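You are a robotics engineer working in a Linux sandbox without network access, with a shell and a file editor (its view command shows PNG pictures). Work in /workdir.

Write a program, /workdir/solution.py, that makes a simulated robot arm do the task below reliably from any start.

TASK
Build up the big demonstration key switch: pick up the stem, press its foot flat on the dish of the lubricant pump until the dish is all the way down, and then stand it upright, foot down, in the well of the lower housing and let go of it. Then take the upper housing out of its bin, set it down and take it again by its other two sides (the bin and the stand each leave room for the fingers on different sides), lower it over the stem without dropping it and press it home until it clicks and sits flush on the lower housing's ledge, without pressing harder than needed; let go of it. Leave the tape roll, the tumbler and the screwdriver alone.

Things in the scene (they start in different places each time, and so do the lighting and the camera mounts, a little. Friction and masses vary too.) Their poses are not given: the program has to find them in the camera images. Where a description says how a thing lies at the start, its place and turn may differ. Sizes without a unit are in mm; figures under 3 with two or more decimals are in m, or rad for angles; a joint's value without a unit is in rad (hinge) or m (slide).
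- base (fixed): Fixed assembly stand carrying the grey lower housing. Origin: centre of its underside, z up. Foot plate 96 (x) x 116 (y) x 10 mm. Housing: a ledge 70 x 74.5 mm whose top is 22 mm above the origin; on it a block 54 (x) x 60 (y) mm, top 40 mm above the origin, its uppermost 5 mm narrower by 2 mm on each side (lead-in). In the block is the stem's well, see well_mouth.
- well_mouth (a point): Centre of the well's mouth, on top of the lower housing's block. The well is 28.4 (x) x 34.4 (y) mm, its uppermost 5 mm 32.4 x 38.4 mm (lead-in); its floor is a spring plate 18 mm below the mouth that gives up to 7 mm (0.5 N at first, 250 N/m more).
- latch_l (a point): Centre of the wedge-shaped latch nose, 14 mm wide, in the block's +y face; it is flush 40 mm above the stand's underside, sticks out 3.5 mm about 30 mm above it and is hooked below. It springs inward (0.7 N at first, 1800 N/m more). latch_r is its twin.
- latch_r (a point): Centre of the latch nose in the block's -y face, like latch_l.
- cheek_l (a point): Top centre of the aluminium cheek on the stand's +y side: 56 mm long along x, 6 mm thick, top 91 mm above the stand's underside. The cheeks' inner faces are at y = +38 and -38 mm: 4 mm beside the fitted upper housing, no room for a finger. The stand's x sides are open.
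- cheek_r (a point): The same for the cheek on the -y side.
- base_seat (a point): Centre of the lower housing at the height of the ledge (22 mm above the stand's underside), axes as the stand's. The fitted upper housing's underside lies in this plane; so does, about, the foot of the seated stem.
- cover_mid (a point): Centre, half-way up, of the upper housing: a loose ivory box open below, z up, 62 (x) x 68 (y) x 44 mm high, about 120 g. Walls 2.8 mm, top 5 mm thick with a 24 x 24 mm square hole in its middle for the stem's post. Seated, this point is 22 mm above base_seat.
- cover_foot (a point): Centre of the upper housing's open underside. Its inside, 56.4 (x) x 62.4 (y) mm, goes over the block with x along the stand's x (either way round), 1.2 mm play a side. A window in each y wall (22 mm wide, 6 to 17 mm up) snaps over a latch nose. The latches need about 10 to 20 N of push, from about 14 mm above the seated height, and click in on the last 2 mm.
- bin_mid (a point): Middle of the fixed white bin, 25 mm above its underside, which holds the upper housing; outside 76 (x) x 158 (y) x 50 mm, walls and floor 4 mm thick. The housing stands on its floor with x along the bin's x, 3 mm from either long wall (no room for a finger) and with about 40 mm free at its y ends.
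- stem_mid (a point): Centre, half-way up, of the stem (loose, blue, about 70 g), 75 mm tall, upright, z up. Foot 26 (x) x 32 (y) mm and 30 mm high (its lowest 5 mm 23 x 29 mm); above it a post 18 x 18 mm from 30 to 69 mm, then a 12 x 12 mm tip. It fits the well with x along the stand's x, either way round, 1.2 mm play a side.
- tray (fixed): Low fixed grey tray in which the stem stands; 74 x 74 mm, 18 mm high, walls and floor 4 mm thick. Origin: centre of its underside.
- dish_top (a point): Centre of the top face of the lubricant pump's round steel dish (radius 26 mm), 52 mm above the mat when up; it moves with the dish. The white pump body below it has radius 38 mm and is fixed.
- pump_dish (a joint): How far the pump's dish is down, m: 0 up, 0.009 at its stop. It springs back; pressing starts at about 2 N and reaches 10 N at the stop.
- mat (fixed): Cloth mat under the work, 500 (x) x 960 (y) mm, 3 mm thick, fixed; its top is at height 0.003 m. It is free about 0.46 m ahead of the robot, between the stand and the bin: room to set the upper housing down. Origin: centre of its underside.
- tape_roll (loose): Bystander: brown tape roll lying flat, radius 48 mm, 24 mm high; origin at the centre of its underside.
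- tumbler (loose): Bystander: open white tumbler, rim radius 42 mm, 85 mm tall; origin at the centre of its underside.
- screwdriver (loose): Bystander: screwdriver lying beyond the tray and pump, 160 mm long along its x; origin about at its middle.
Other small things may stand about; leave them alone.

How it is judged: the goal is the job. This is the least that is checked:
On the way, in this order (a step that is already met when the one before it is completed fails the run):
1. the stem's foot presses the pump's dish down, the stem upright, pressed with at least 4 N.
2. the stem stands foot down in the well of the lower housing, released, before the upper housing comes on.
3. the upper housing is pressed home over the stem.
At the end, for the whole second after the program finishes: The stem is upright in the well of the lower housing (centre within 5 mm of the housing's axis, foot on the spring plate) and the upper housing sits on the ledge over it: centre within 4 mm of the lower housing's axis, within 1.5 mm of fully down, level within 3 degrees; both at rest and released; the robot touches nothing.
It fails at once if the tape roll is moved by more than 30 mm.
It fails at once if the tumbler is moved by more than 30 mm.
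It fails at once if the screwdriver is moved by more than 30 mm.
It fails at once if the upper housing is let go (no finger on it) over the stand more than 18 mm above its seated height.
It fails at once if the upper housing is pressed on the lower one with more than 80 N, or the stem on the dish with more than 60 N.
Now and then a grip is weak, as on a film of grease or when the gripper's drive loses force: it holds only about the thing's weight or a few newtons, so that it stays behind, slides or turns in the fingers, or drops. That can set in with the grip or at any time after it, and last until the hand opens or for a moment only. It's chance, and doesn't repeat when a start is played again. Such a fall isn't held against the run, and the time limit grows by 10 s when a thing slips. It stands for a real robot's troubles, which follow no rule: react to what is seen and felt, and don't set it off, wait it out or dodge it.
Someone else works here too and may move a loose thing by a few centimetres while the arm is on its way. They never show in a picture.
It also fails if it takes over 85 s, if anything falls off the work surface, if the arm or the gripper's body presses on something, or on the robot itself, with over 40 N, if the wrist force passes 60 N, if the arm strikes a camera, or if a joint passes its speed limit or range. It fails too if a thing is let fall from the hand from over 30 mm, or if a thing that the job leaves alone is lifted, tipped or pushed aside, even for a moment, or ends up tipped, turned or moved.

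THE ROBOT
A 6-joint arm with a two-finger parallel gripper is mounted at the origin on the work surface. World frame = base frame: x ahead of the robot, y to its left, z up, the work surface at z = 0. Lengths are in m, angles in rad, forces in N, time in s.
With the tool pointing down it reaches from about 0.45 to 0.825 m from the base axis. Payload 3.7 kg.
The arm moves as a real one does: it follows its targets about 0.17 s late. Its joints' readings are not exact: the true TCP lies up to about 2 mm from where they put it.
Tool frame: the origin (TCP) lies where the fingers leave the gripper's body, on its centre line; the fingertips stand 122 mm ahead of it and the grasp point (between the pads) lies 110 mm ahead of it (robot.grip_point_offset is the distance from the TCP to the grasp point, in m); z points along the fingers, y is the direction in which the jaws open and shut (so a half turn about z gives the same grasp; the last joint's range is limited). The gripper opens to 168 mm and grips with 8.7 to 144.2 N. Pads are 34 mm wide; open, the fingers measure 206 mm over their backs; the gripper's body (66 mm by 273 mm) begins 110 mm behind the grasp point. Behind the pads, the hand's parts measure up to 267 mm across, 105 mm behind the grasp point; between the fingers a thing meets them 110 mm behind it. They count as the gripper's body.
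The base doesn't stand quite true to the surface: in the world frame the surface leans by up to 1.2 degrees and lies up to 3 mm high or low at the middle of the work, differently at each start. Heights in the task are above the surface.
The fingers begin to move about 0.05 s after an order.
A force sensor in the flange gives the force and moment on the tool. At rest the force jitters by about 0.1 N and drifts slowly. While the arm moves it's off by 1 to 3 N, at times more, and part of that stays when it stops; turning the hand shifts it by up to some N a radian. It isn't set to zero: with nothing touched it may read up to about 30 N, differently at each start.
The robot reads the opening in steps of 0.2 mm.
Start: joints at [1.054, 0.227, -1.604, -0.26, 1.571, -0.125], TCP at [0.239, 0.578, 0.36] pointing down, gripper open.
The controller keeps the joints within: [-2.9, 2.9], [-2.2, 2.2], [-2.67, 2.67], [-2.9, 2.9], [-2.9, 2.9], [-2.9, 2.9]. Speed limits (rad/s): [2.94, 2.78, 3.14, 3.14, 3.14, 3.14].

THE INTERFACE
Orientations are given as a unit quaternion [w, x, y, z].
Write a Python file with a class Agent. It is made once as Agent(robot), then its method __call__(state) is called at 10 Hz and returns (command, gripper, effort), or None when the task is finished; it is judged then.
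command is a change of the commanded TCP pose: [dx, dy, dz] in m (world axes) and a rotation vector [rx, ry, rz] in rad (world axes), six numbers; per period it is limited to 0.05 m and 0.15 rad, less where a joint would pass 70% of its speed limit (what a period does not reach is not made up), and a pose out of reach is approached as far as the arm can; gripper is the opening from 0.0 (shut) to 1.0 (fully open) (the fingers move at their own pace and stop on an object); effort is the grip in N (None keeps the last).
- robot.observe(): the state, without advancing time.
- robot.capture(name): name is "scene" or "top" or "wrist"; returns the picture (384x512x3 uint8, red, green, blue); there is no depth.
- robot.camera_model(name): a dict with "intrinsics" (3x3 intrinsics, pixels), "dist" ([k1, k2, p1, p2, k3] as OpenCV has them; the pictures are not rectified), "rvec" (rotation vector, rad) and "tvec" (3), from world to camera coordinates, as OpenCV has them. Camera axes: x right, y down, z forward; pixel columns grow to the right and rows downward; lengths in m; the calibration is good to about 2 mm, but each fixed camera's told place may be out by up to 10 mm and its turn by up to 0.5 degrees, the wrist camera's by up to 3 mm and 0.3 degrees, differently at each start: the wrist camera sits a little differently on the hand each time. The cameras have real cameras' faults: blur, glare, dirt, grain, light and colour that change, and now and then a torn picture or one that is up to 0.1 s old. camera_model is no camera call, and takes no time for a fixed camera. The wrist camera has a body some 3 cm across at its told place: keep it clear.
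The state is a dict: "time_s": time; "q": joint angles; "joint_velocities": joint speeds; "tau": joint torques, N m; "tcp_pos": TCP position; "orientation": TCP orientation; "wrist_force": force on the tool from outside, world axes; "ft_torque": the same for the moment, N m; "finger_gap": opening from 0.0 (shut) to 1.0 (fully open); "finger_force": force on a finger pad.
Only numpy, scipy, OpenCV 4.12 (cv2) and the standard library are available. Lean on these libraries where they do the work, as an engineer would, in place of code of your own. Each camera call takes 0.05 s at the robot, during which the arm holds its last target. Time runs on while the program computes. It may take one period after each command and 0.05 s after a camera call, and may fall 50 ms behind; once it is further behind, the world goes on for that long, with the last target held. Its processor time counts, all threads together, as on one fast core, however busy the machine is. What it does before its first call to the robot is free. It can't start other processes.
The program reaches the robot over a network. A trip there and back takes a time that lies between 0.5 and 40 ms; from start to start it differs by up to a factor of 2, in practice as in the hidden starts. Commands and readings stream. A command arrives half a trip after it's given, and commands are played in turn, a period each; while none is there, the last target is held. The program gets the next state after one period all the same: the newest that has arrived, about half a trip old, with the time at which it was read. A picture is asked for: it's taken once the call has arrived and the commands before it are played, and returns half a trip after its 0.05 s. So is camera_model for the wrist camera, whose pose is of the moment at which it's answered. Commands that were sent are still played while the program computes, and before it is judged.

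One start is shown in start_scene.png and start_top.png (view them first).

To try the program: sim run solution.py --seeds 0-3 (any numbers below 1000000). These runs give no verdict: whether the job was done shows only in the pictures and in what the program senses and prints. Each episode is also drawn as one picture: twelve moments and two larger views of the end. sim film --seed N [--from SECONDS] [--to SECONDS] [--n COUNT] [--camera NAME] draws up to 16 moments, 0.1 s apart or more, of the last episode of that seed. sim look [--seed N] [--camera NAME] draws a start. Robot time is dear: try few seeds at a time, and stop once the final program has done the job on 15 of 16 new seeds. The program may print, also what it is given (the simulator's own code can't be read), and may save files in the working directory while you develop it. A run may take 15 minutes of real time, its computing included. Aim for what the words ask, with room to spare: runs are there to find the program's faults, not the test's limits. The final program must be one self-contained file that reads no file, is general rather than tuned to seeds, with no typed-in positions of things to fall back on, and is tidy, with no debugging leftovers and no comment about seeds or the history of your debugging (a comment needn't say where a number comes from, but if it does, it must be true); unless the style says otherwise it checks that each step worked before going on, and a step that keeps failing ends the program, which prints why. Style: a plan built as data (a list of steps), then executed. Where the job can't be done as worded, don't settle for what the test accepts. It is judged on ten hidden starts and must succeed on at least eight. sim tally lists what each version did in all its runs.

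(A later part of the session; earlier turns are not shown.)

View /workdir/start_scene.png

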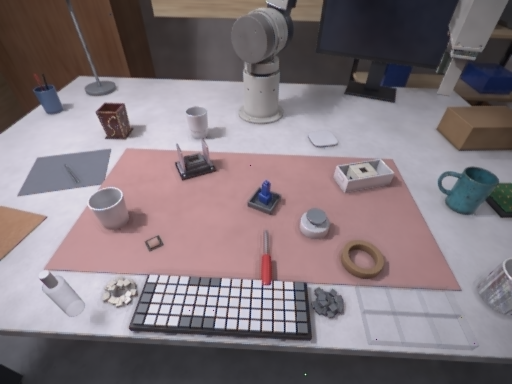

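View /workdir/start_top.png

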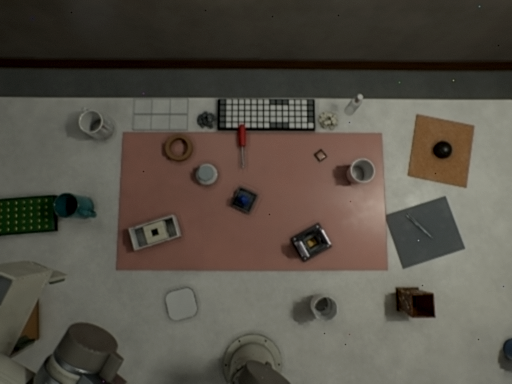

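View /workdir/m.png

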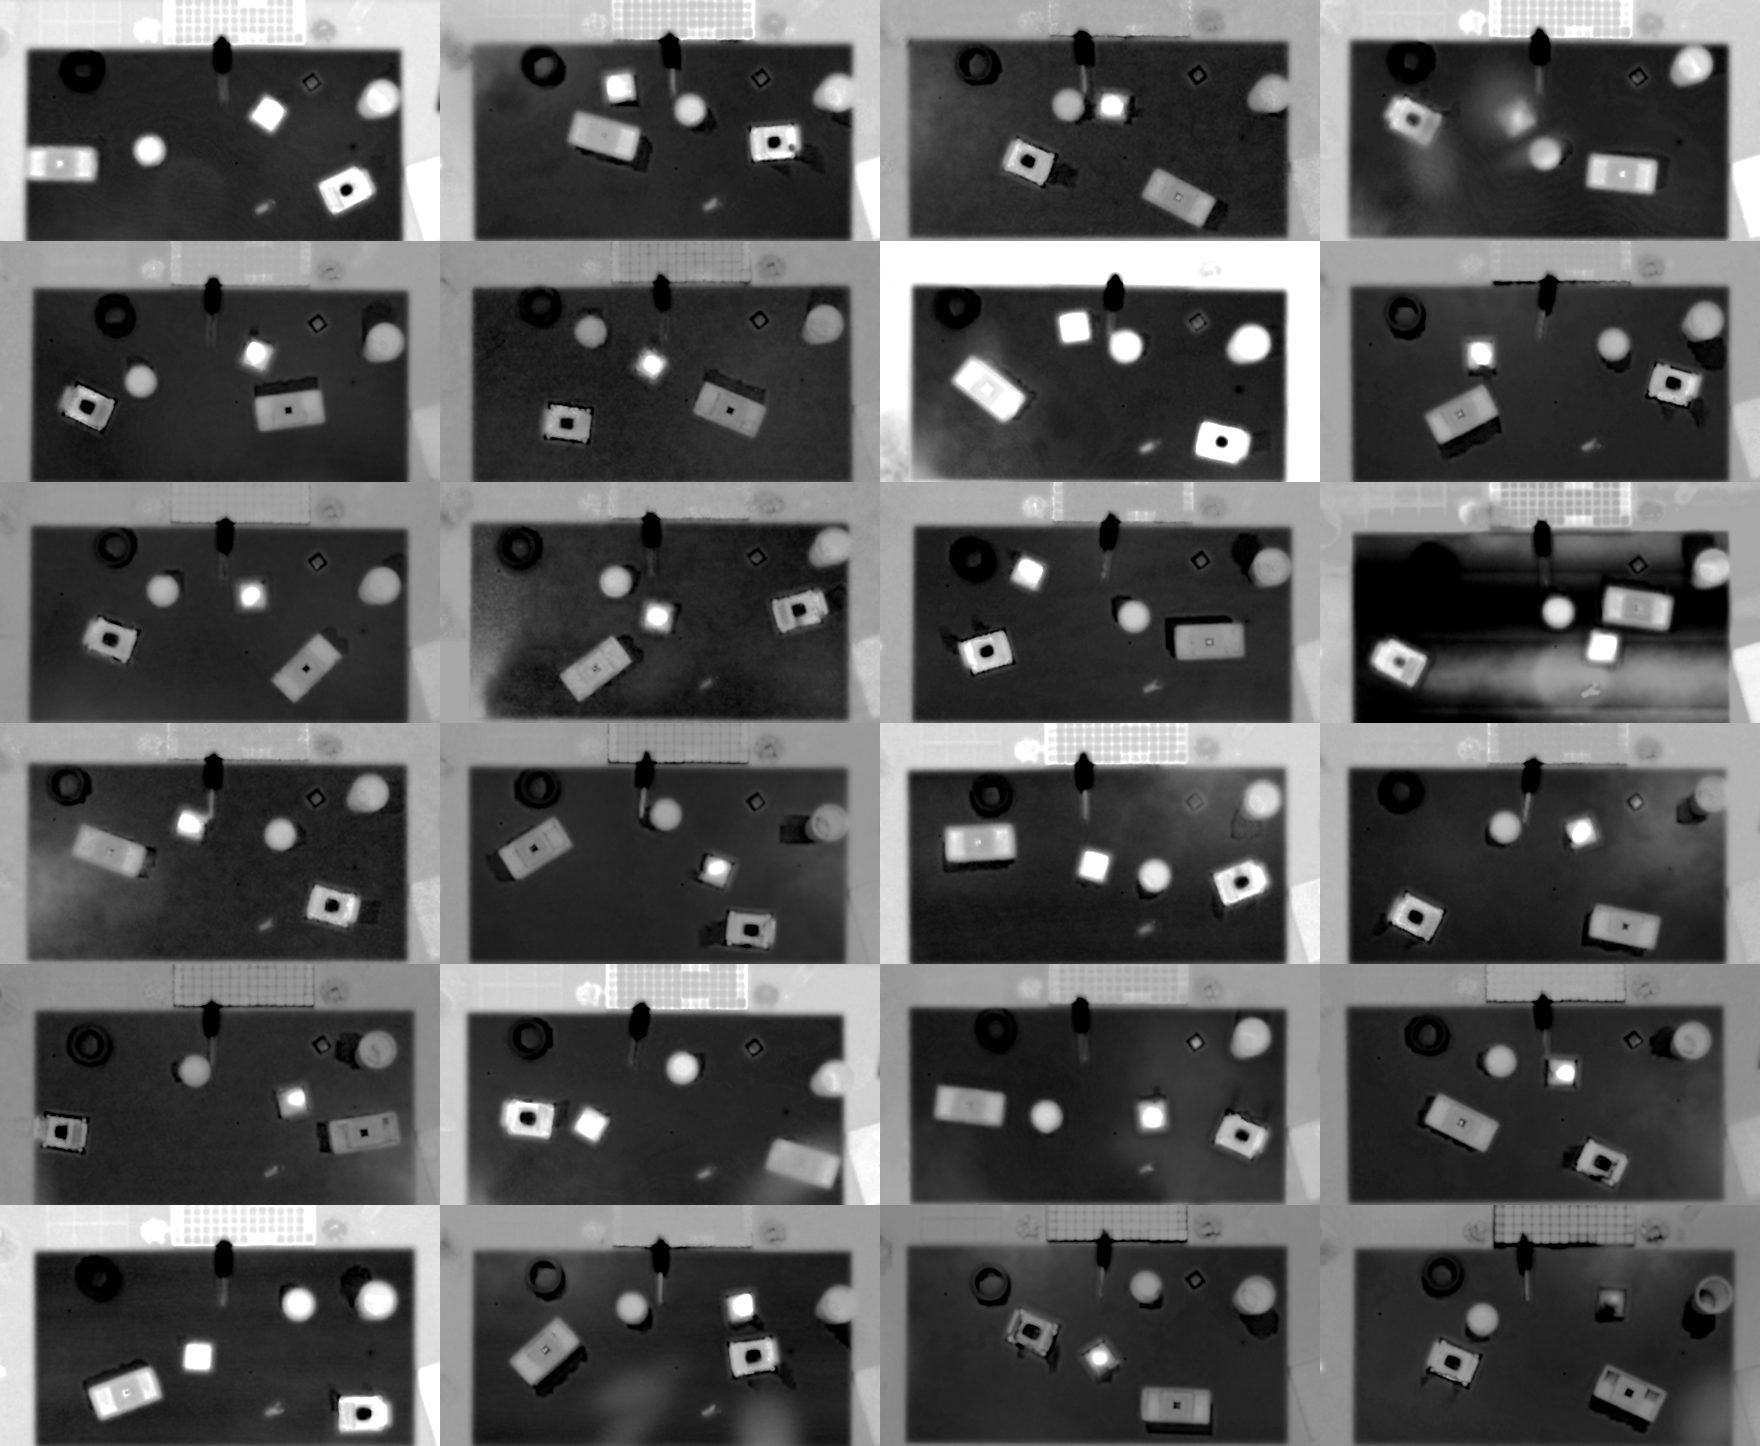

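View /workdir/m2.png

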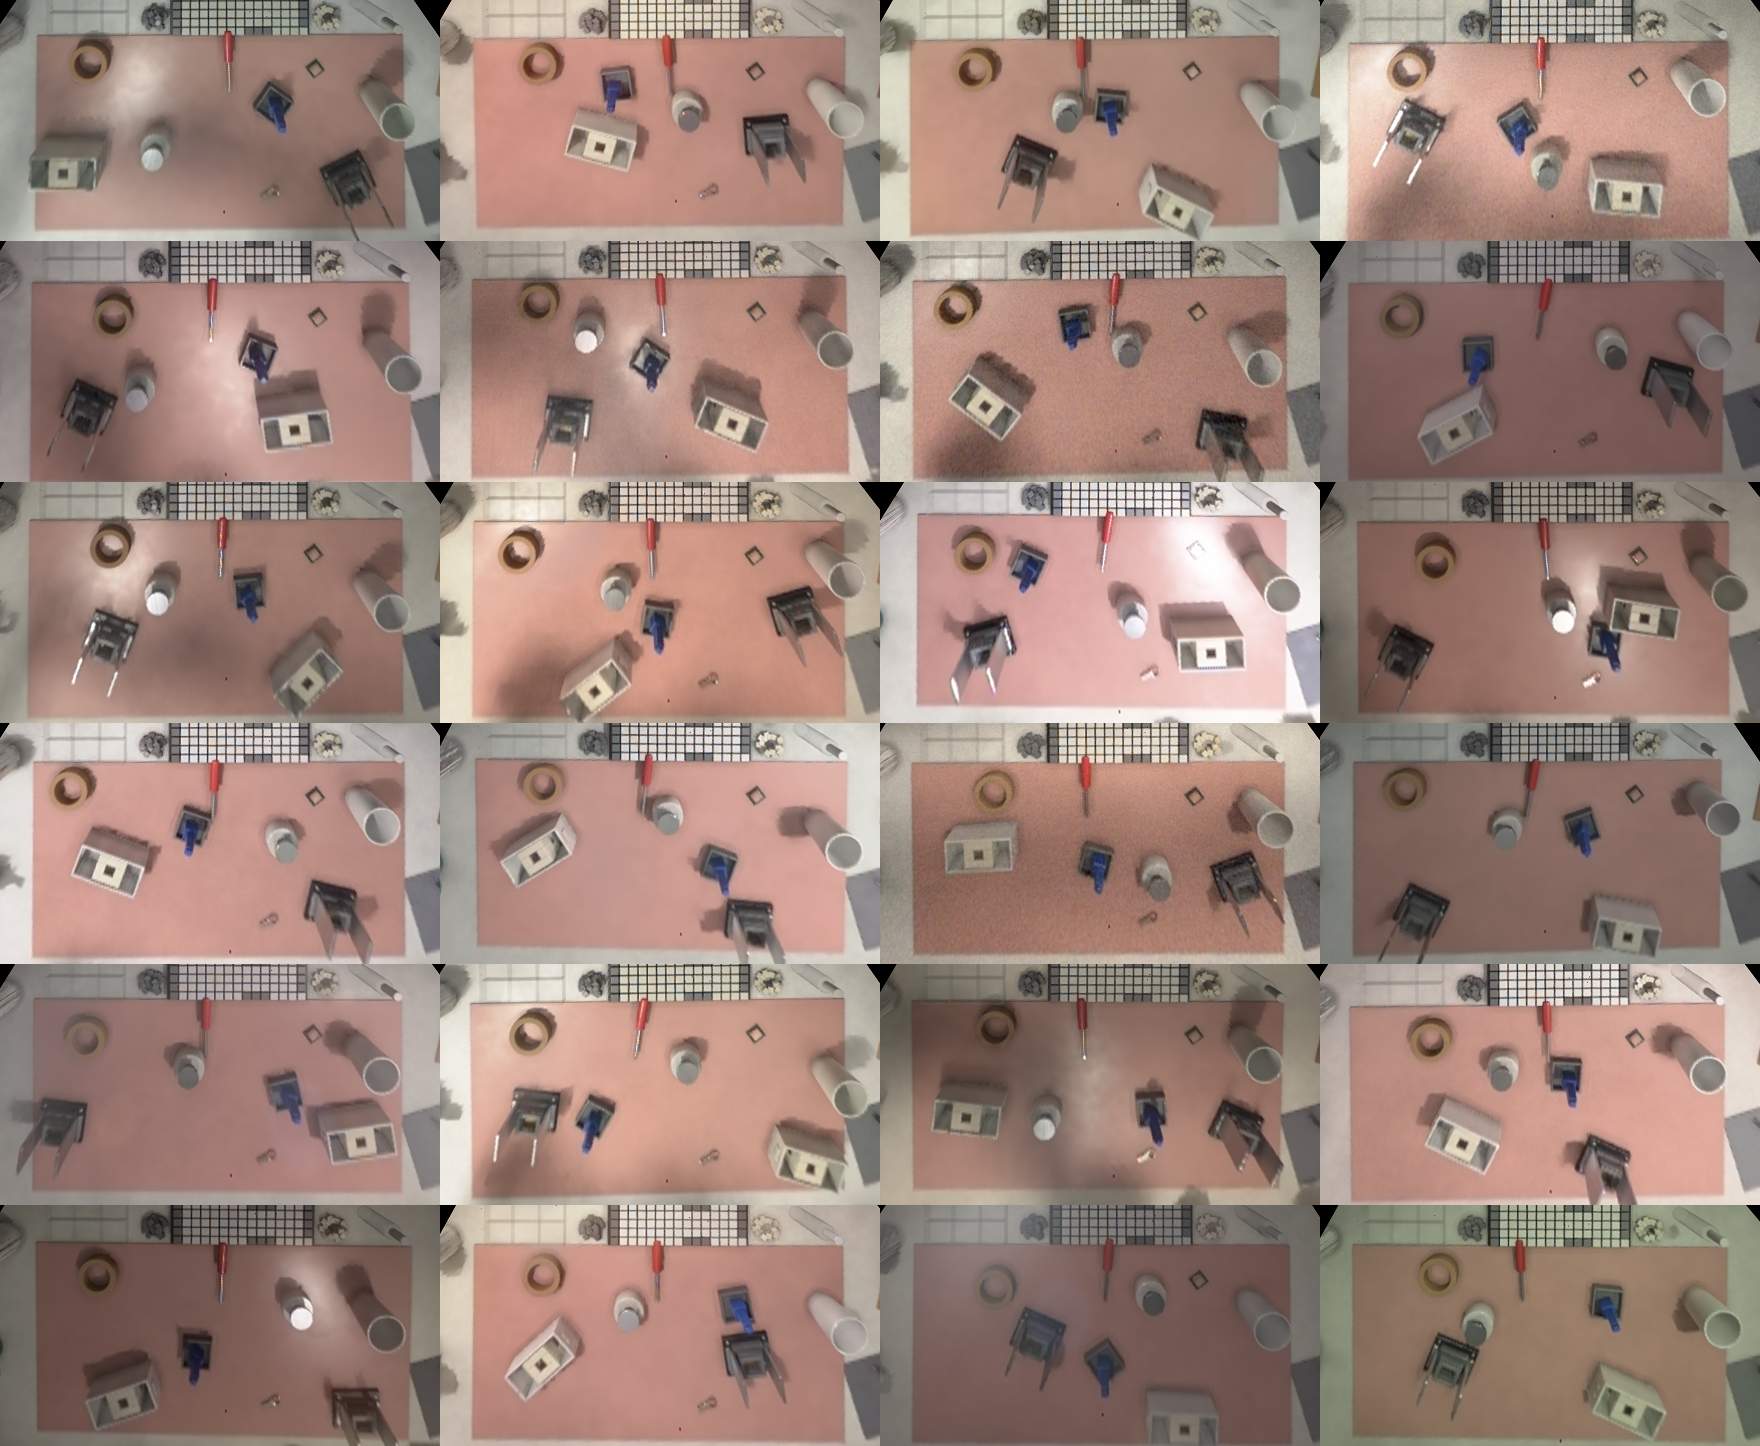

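```bash
cd /workdir; cat > dev/coarse.py <<'E'
import cv2,numpy as np
from scipy.spatial.transform import Rotation as Rot
CELL=.004
GX,GY=np.arange(.30,.93,CELL),np.arange(-.58,.58,CELL)
def feats(im,m,z):
    X,Y=np.meshgrid(GX,GY,indexing='ij')
    P=np.stack([X,Y,0*X+z],-1).reshape(-1,3)@cv2.Rodrigues(m['rvec'])[0].T+m['tvec']
    n=P[:,:2]/P[:,2:]; r2=(n**2).sum(1,keepdims=True);k=m['dist']
    uv=(n*(1+k[0]*r2+k[1]*r2**2)*m['intrinsics'][0,0]+m['intrinsics'][:2,2]).reshape(*X.shape,2).astype('f4')
    L=np.log(cv2.remap(cv2.GaussianBlur(im.astype('f4'),(0,0),.6),uv,None,cv2.INTER_LINEAR,borderMode=cv2.BORDER_REPLICATE)+8)
    return dict(lum=L.mean(2),grey=L[...,1]-L[...,0],blue=L[...,2]-L[...,1])
# (channel, [(sx, sy or None, value)...])
T={'stand':(.02,dict(lum=[(96,116,-1)],grey=[(96,116,1),(28,34,-.5)])),
   'bin':(.04,dict(lum=[(76,158,.6),(68,150,0),(62,68,1),(24,24,-2)],grey=[(78,160,1)])),
   'tray':(.025,dict(lum=[(74,74,-1)],grey=[(74,74,1),(32,None,2)],blue=[(34,None,1)])),
   'pump':(.03,dict(grey=[(76,None,1)]))}
def templ(shapes,yaw,n):
    a=(np.arange(n)-(n-1)/2)*CELL*1e3;X,Y=np.meshgrid(a,a,indexing='ij')
    x=X*np.cos(yaw)+Y*np.sin(yaw);y=-X*np.sin(yaw)+Y*np.cos(yaw);t=np.zeros((n,n),'f4');first=None
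    for sx,sy,v in shapes:
        d=np.hypot(x,y)-sx/2 if sy is None else np.maximum(abs(x)-sx/2,abs(y)-sy/2)
        w=np.clip(.5-d/6,0,1);t=t*(1-w)+v*w
        if first is None:first=d
    return t.astype('f4'),first
def detect(im,m):
    out={}
    for name,(z,ch) in T.items():
        F=feats(im,m,z);s0=next(iter(ch.values()))[0];n=int((np.hypot(s0[0],s0[1] or 0)+30)/CELL/1e3)//2*2+1
        yaws=[0] if s0[1] is None else np.radians(np.arange(-45,45,10) if s0[0]==s0[1] else np.arange(-90,90,6))
        S=[]
        for yaw in yaws:
            sc=0;mask=None
            for c,sh in ch.items():
                t,d=templ(sh,yaw,n)
                sc=sc+cv2.matchTemplate(cv2.copyMakeBorder(F[c],*[n//2]*4,cv2.BORDER_REPLICATE),t,cv2.TM_CCOEFF_NORMED)/len(ch)
            S.append(sc)
        S=np.array(S);best=S.max(0);c=[]
        for o in out.values(): best[np.hypot(GX[:,None]-o[0][0],GY[None]-o[0][1])<.06]=-1
        for k in range(2):
            i,j=np.unravel_index(best.argmax(),best.shape);c.append((GX[i],GY[j],yaws[S[:,i,j].argmax()],best[i,j]))
            best[np.hypot(GX[:,None]-GX[i],GY[None]-GY[j])<.06]=-1
        out[name]=c
    return out
if __name__=='__main__':
    import pickle,glob,time
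    cv2.setNumThreads(1)
    for f in sorted(glob.glob('data/start_*')):
        d=pickle.load(open(f,'rb'));t=time.time()
        o=detect(np.median(d['top'][0],0),d['top'][1])
        print(f[-6:-4],'%.2f'%(time.time()-t),' | '.join('%s %.3f %6.3f %3.0f  %.2f/%.2f'%(k,*v[0][:2],np.degrees(v[0][2]),v[0][3],v[1][3]) for k,v in o.items()))
E
python3 dev/coarse.py
```

```text
00 0.16 stand 0.444 -0.312  24  0.80/0.54 | bin 0.508  0.392   0  0.62/0.38 | tray 0.640 -0.124 -35  0.85/0.56 | pump 0.544  0.176   0  0.96/0.85
01 0.15 stand 0.564 -0.284   6  0.77/0.50 | bin 0.580  0.140 -18  0.68/0.33 | tray 0.700  0.104   5  0.84/0.58 | pump 0.644 -0.072   0  0.95/0.69
02 0.16 stand 0.516  0.176 -24  0.77/0.50 | bin 0.428 -0.192 -30  0.80/0.37 | tray 0.656 -0.032  -5  0.86/0.47 | pump 0.656  0.080   0  0.94/0.69
03 0.16 stand 0.624  0.316 -30  0.72/0.53 | bin 0.484 -0.200  -6  0.83/0.42 | tray 0.624  0.056  35  0.78/0.52 | pump 0.536 -0.012   0  0.94/0.83
04 0.15 stand 0.508  0.332 -24  0.73/0.50 | bin 0.496 -0.168   6  0.74/0.39 | tray 0.640 -0.088 -25  0.83/0.50 | pump 0.568  0.196   0  0.97/0.84
05 0.17 stand 0.464  0.232  -6  0.69/0.54 | bin 0.496 -0.172 -24  0.77/0.39 | tray 0.612  0.024 -35  0.88/0.44 | pump 0.692  0.172   0  0.97/0.77
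06 0.16 stand 0.420 -0.300 -12  0.80/0.54 | bin 0.548  0.276 -36  0.74/0.43 | tray 0.708  0.064   5  0.88/0.57 | pump 0.656 -0.064   0  0.95/0.85
07 0.16 stand 0.560 -0.332 -18  0.73/0.48 | bin 0.488  0.196  30  0.74/0.39 | tray 0.636  0.148   5  0.86/0.52 | pump 0.660 -0.180   0  0.96/0.85
08 0.16 stand 0.528  0.272 -18  0.73/0.51 | bin 0.456 -0.212  42  0.85/0.39 | tray 0.636 -0.080   5  0.87/0.57 | pump 0.648  0.144   0  0.97/0.82
09 0.17 stand 0.600 -0.344  12  0.77/0.50 | bin 0.452  0.160  36  0.78/0.36 | tray 0.584  0.004 -15  0.89/0.50 | pump 0.668  0.112   0  0.96/0.66
10 0.15 stand 0.496  0.284  18  0.74/0.53 | bin 0.520 -0.268   0  0.75/0.37 | tray 0.696  0.176 -25  0.84/0.50 | pump 0.584 -0.084   0  0.96/0.81
11 0.15 stand 0.472  0.352 -30  0.73/0.45 | bin 0.600 -0.240  -6  0.59/0.48 | tray 0.512 -0.160 -15  0.79/0.56 | pump 0.596 -0.044   0  0.96/0.78
12 0.15 stand 0.464 -0.276 -12  0.78/0.54 | bin 0.596  0.272 -18  0.71/0.43 | tray 0.668  0.076 -15  0.85/0.48 | pump 0.640 -0.148   0  0.96/0.83
13 0.15 stand 0.404 -0.224  -6  0.70/0.54 | bin 0.604  0.312  30  0.78/0.39 | tray 0.556 -0.140 -25  0.86/0.47 | pump 0.692 -0.016   0  0.95/0.65
14 0.15 stand 0.520 -0.348  18  0.76/0.54 | bin 0.620  0.296   6  0.74/0.41 | tray 0.564  0.012 -15  0.87/0.53 | pump 0.540 -0.136   0  0.96/0.90
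15 0.15 stand 0.436  0.308 -30  0.78/0.49 | bin 0.412 -0.212 -12  0.68/0.38 | tray 0.644 -0.100  15  0.87/0.42 | pump 0.660  0.088   0  0.95/0.69
16 0.15 stand 0.500  0.392  -6  0.57/0.53 | bin 0.496 -0.356   6  0.68/0.38 | tray 0.580 -0.184  15  0.85/0.51 | pump 0.652  0.064   0  0.96/0.80
17 0.15 stand 0.536  0.328  -6  0.75/0.52 | bin 0.420 -0.352 -18  0.69/0.39 | tray 0.516  0.172 -25  0.88/0.65 | pump 0.660 -0.056   0  0.96/0.60
18 0.15 stand 0.492 -0.352 -24  0.76/0.52 | bin 0.564  0.324  -6  0.74/0.42 | tray 0.540 -0.128   5  0.87/0.52 | pump 0.540  0.132   0  0.96/0.82
19 0.15 stand 0.424 -0.156 -24  0.67/0.53 | bin 0.524  0.192 -24  0.80/0.42 | tray 0.648 -0.056  -5  0.84/0.53 | pump 0.676  0.100   0  0.96/0.82
20 0.15 stand 0.404 -0.356   6  0.76/0.51 | bin 0.452  0.232  18  0.77/0.37 | tray 0.544  0.060  -5  0.88/0.61 | pump 0.672 -0.196   0  0.95/0.86
21 0.15 stand 0.540 -0.232   6  0.74/0.46 | bin 0.556  0.284  42  0.71/0.42 | tray 0.664 -0.204  15  0.83/0.48 | pump 0.664  0.072   0  0.94/0.67
22 0.15 stand 0.604  0.172 -24  0.66/0.54 | bin 0.424 -0.188  -6  0.71/0.42 | tray 0.536  0.000  35  0.89/0.48 | pump 0.716 -0.112   0  0.94/0.82
23 0.15 stand 0.524  0.220 -24  0.67/0.45 | bin 0.452 -0.220 -24  0.71/0.35 | tray 0.528  0.576  35  0.53/0.46 | pump 0.636  0.144   0  0.96/0.56
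```

```bash
cd /workdir; cat > dev/probe2.py <<'E'
import numpy as np, cv2, pickle, time,glob
from scipy.spatial.transform import Rotation as Rot
E
sed -n '3,/^if __name__/p' dev/coarse.py | head -n -1 >> dev/probe2.py; cat >> dev/probe2.py <<'E'
def down(y): return Rot.from_euler('z',y)*Rot.from_euler('x',np.pi)
class Agent:
    def __init__(s,robot):
        s.r=robot; s.g=s.run(); s.log=[];s.tr=[]
    def snap(s,tag,n='wrist'):
        im=s.r.capture(n); m=s.r.camera_model(n); st=s.r.observe()
        s.log.append((tag,im,m,st))
    def move(s,p,y):
        p0,y0=s.p,s.y
        n=int(max(np.linalg.norm(p-p0)/.028,abs(y-y0)/.09,4))+1
        for i in range(1,n+1):
            u=i/n;u=u*u*(3-2*u);q=p0+(p-p0)*u;w=y0+(y-y0)*u
            d=np.r_[q-s.p,0,0,w-s.y];s.p,s.y=q,w
            yield d,.5,None
        for i in range(4): yield np.zeros(6),.5,None
        print(np.round(1e3*(s.st['tcp_pos']-p),1),np.round(s.st['q'],2))
    def run(s):
        st=s.st
        s.snap('top','top');s.snap('scene','scene');o=detect(s.log[0][1],s.log[0][2])
        s.p=np.array(st['tcp_pos']); x=Rot.from_quat(st['orientation'],scalar_first=True).as_matrix()[:,0];s.y=np.arctan2(x[1],x[0])
        for name in sorted(o,key=lambda k:-o[k][0][1]):
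            x,y,yaw,_=o[name][0]
            if name=='stand': yaw+=np.pi/2*(-1 if y>0 else 1)
            if name=='pump': yaw=s.y
            for back in ((.1,0),(.0,0),(.05,.06)) if name!='pump' else ((.06,0),):
                yield from s.move(np.array([x,y,.24])-down(yaw).apply([*back,0]),yaw)
                s.snap(name)
        pickle.dump((o,s.log),open('/workdir/data/close_%02d.pkl'%len(glob.glob('/workdir/data/close_*')),'wb'))
    def __call__(s,st):
        s.st=st
        return next(s.g,None)
E
sim run dev/probe2.py --seeds 1-4
python3 -c "
import cv2,numpy as np,pickle,glob
rows=[]
for f in sorted(glob.glob('data/close_*')):
    o,L=pickle.load(open(f,'rb'));row=[]
    for tag,im,m,st in sorted(L[2:],key=lambda l:l[0]):
        uv=cv2.projectPoints(np.array([[*o[tag][0][:2],.04]]),m['rvec'],m['tvec'],m['intrinsics'],m['dist'])[0].ravel()
        c=cv2.getRectSubPix(im,(130,130),tuple(np.round(uv)+.5)).astype('f4');c=np.clip(c*240/np.percentile(c,99.5),0,255).astype('u1')
        row.append(cv2.resize(c[...,::-1],None,fx=3,fy=3,interpolation=cv2.INTER_CUBIC))
    rows+=[np.hstack(row[:5]),np.hstack(row[5:])]
cv2.imwrite('m.png',np.vstack(rows[:4]));cv2.imwrite('m2.png',np.vstack(rows[4:]))"
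```

View /workdir/m.png

View /workdir/m2.png

```text
seed 1: ran (15.89 s, 0.17 s of it while the program computed)
  peaks (forces smoothed over 0.04 s; joint_speed as a share of its limit): {'wrist_N': 2.81, 'joint_speed': 0.53}
  printed:
    [-0.2  0.8  1.7] [ 0.63  0.23 -2.02 -0.67  1.57  0.63]
    [-0.4  0.   1. ] [ 0.54  0.42 -1.75 -0.6   1.57  0.54]
    [ 0.4 -0.1  0.9] [ 0.66  0.43 -1.74 -0.59  1.57  0.66]
    [0.  1.1 0.8] [ 0.2   0.09 -2.18 -0.7   1.57  0.2 ]
    [-0.   1.4  1.4] [-0.26  0.22 -2.03 -0.68  1.57  0.35]
    [-0.3  0.8  1.2] [-0.31  0.45 -1.71 -0.58  1.57  0.3 ]
    [ 0.3 -0.1  1. ] [-0.2   0.41 -1.77 -0.6   1.57  0.41]
    [0.2 0.4 1. ] [-0.82  0.39 -1.79 -0.61  1.57 -2.81]
    [ 0.4 -0.6  0.5] [-0.76  0.17 -2.09 -0.69  1.57 -2.75]
    [0.3 0.7 0.8] [-0.89  0.21 -2.04 -0.68  1.57 -2.88]
seed 2: ran (17.31 s, 0.17 s of it while the program computed)
  peaks (forces smoothed over 0.04 s; joint_speed as a share of its limit): {'wrist_N': 3.04, 'joint_speed': 0.47}
  printed:
    [-0.1  0.5  0.8] [ 0.32  0.36 -1.83 -0.62  1.57  2.31]
    [0.6 0.8 0.4] [ 0.19  0.18 -2.08 -0.69  1.57  2.18]
    [-0.4  0.1  0.6] [ 0.2   0.37 -1.82 -0.62  1.57  2.19]
    [-0.4  0.7  0.8] [ 0.08  0.55 -1.54 -0.52  1.57  2.07]
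    [0.3 0.6 0.6] [-0.18  0.21 -2.05 -0.68  1.57 -0.09]
    [-0.6 -0.1  0.7] [-0.17  0.46 -1.69 -0.58  1.57 -0.08]
    [ 0.6 -0.   0.7] [-0.08  0.35 -1.85 -0.63  1.57  0.01]
    [0.7 0.8 0.1] [-0.6  -0.43 -2.59 -0.59  1.57 -0.08]
    [-0.7  0.6  0.7] [-0.59 -0.05 -2.33 -0.71  1.57 -0.07]
    [ 0.4 -0.2  0.6] [-0.45 -0.17 -2.43 -0.69  1.57  0.07]
seed 3: ran (14.88 s, 0.17 s of it while the program computed)
  peaks (forces smoothed over 0.04 s; joint_speed as a share of its limit): {'wrist_N': 3.56, 'joint_speed': 0.53}
  printed:
    [-0.4  1.3  1.2] [ 0.19  0.09 -2.19 -0.7   1.57  0.5 ]
    [-0.4  0.3  0.8] [ 0.11  0.31 -1.91 -0.65  1.57  0.42]
    [ 0.3 -0.1  0.5] [ 0.24  0.29 -1.93 -0.65  1.57  0.55]
    [-0.2  0.2  0.7] [ 0.03  0.34 -1.87 -0.64  1.57 -0.05]
    [-0.5  0.3  0.5] [ 0.04  0.59 -1.48 -0.5   1.57 -0.05]
    [0.6 0.2 0.7] [ 0.12  0.48 -1.65 -0.56  1.57  0.04]
    [0.3 1.1 0.5] [-0.26  0.29 -1.93 -0.65  1.57 -0.35]
    [0.3 0.9 0.8] [-0.7   0.55 -1.55 -0.53  1.57 -2.38]
    [ 0.2 -0.7  0.4] [-0.59  0.4  -1.78 -0.61  1.57 -2.27]
    [0.4 0.5 0.5] [-0.71  0.35 -1.85 -0.63  1.57 -2.39]
seed 4: ran (16.65 s, 0.17 s of it while the program computed)
  peaks (forces smoothed over 0.04 s; joint_speed as a share of its limit): {'wrist_N': 3.05, 'joint_speed': 0.54}
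  printed:
    [-0.2  0.2  0.8] [ 0.54  0.55 -1.54 -0.52  1.57  2.53]
    [0.6 0.6 0.4] [ 0.45  0.34 -1.87 -0.64  1.57  2.44]
    [-0.7  0.2  0.5] [ 0.43  0.52 -1.59 -0.54  1.57  2.42]
    [0.  0.8 0.6] [ 0.28  0.43 -1.74 -0.59  1.57  2.27]
    [0.1 0.7 0.4] [-0.22  0.19 -2.07 -0.69  1.57  0.21]
    [-0.6  0.3  0.8] [-0.26  0.43 -1.73 -0.59  1.57  0.18]
    [ 0.3 -0.2  0.7] [-0.15  0.37 -1.82 -0.62  1.57  0.29]
    [0.4 0.  0.7] [-0.6  -0.16 -2.42 -0.69  1.57 -0.71]
    [-0.7  0.3  0.7] [-0.48  0.11 -2.16 -0.7   1.57 -0.58]
    [ 0.5 -0.5  0.4] [-0.43 -0.09 -2.36 -0.7   1.57 -0.53]
seed 1 drawn, picture: /workdir/pics/film_29_1.png
seed 2 drawn, picture: /workdir/pics/film_29_2.png
seed 3 drawn, picture: /workdir/pics/film_29_3.png
seed 4 drawn, picture: /workdir/pics/film_29_4.png
4 run
```

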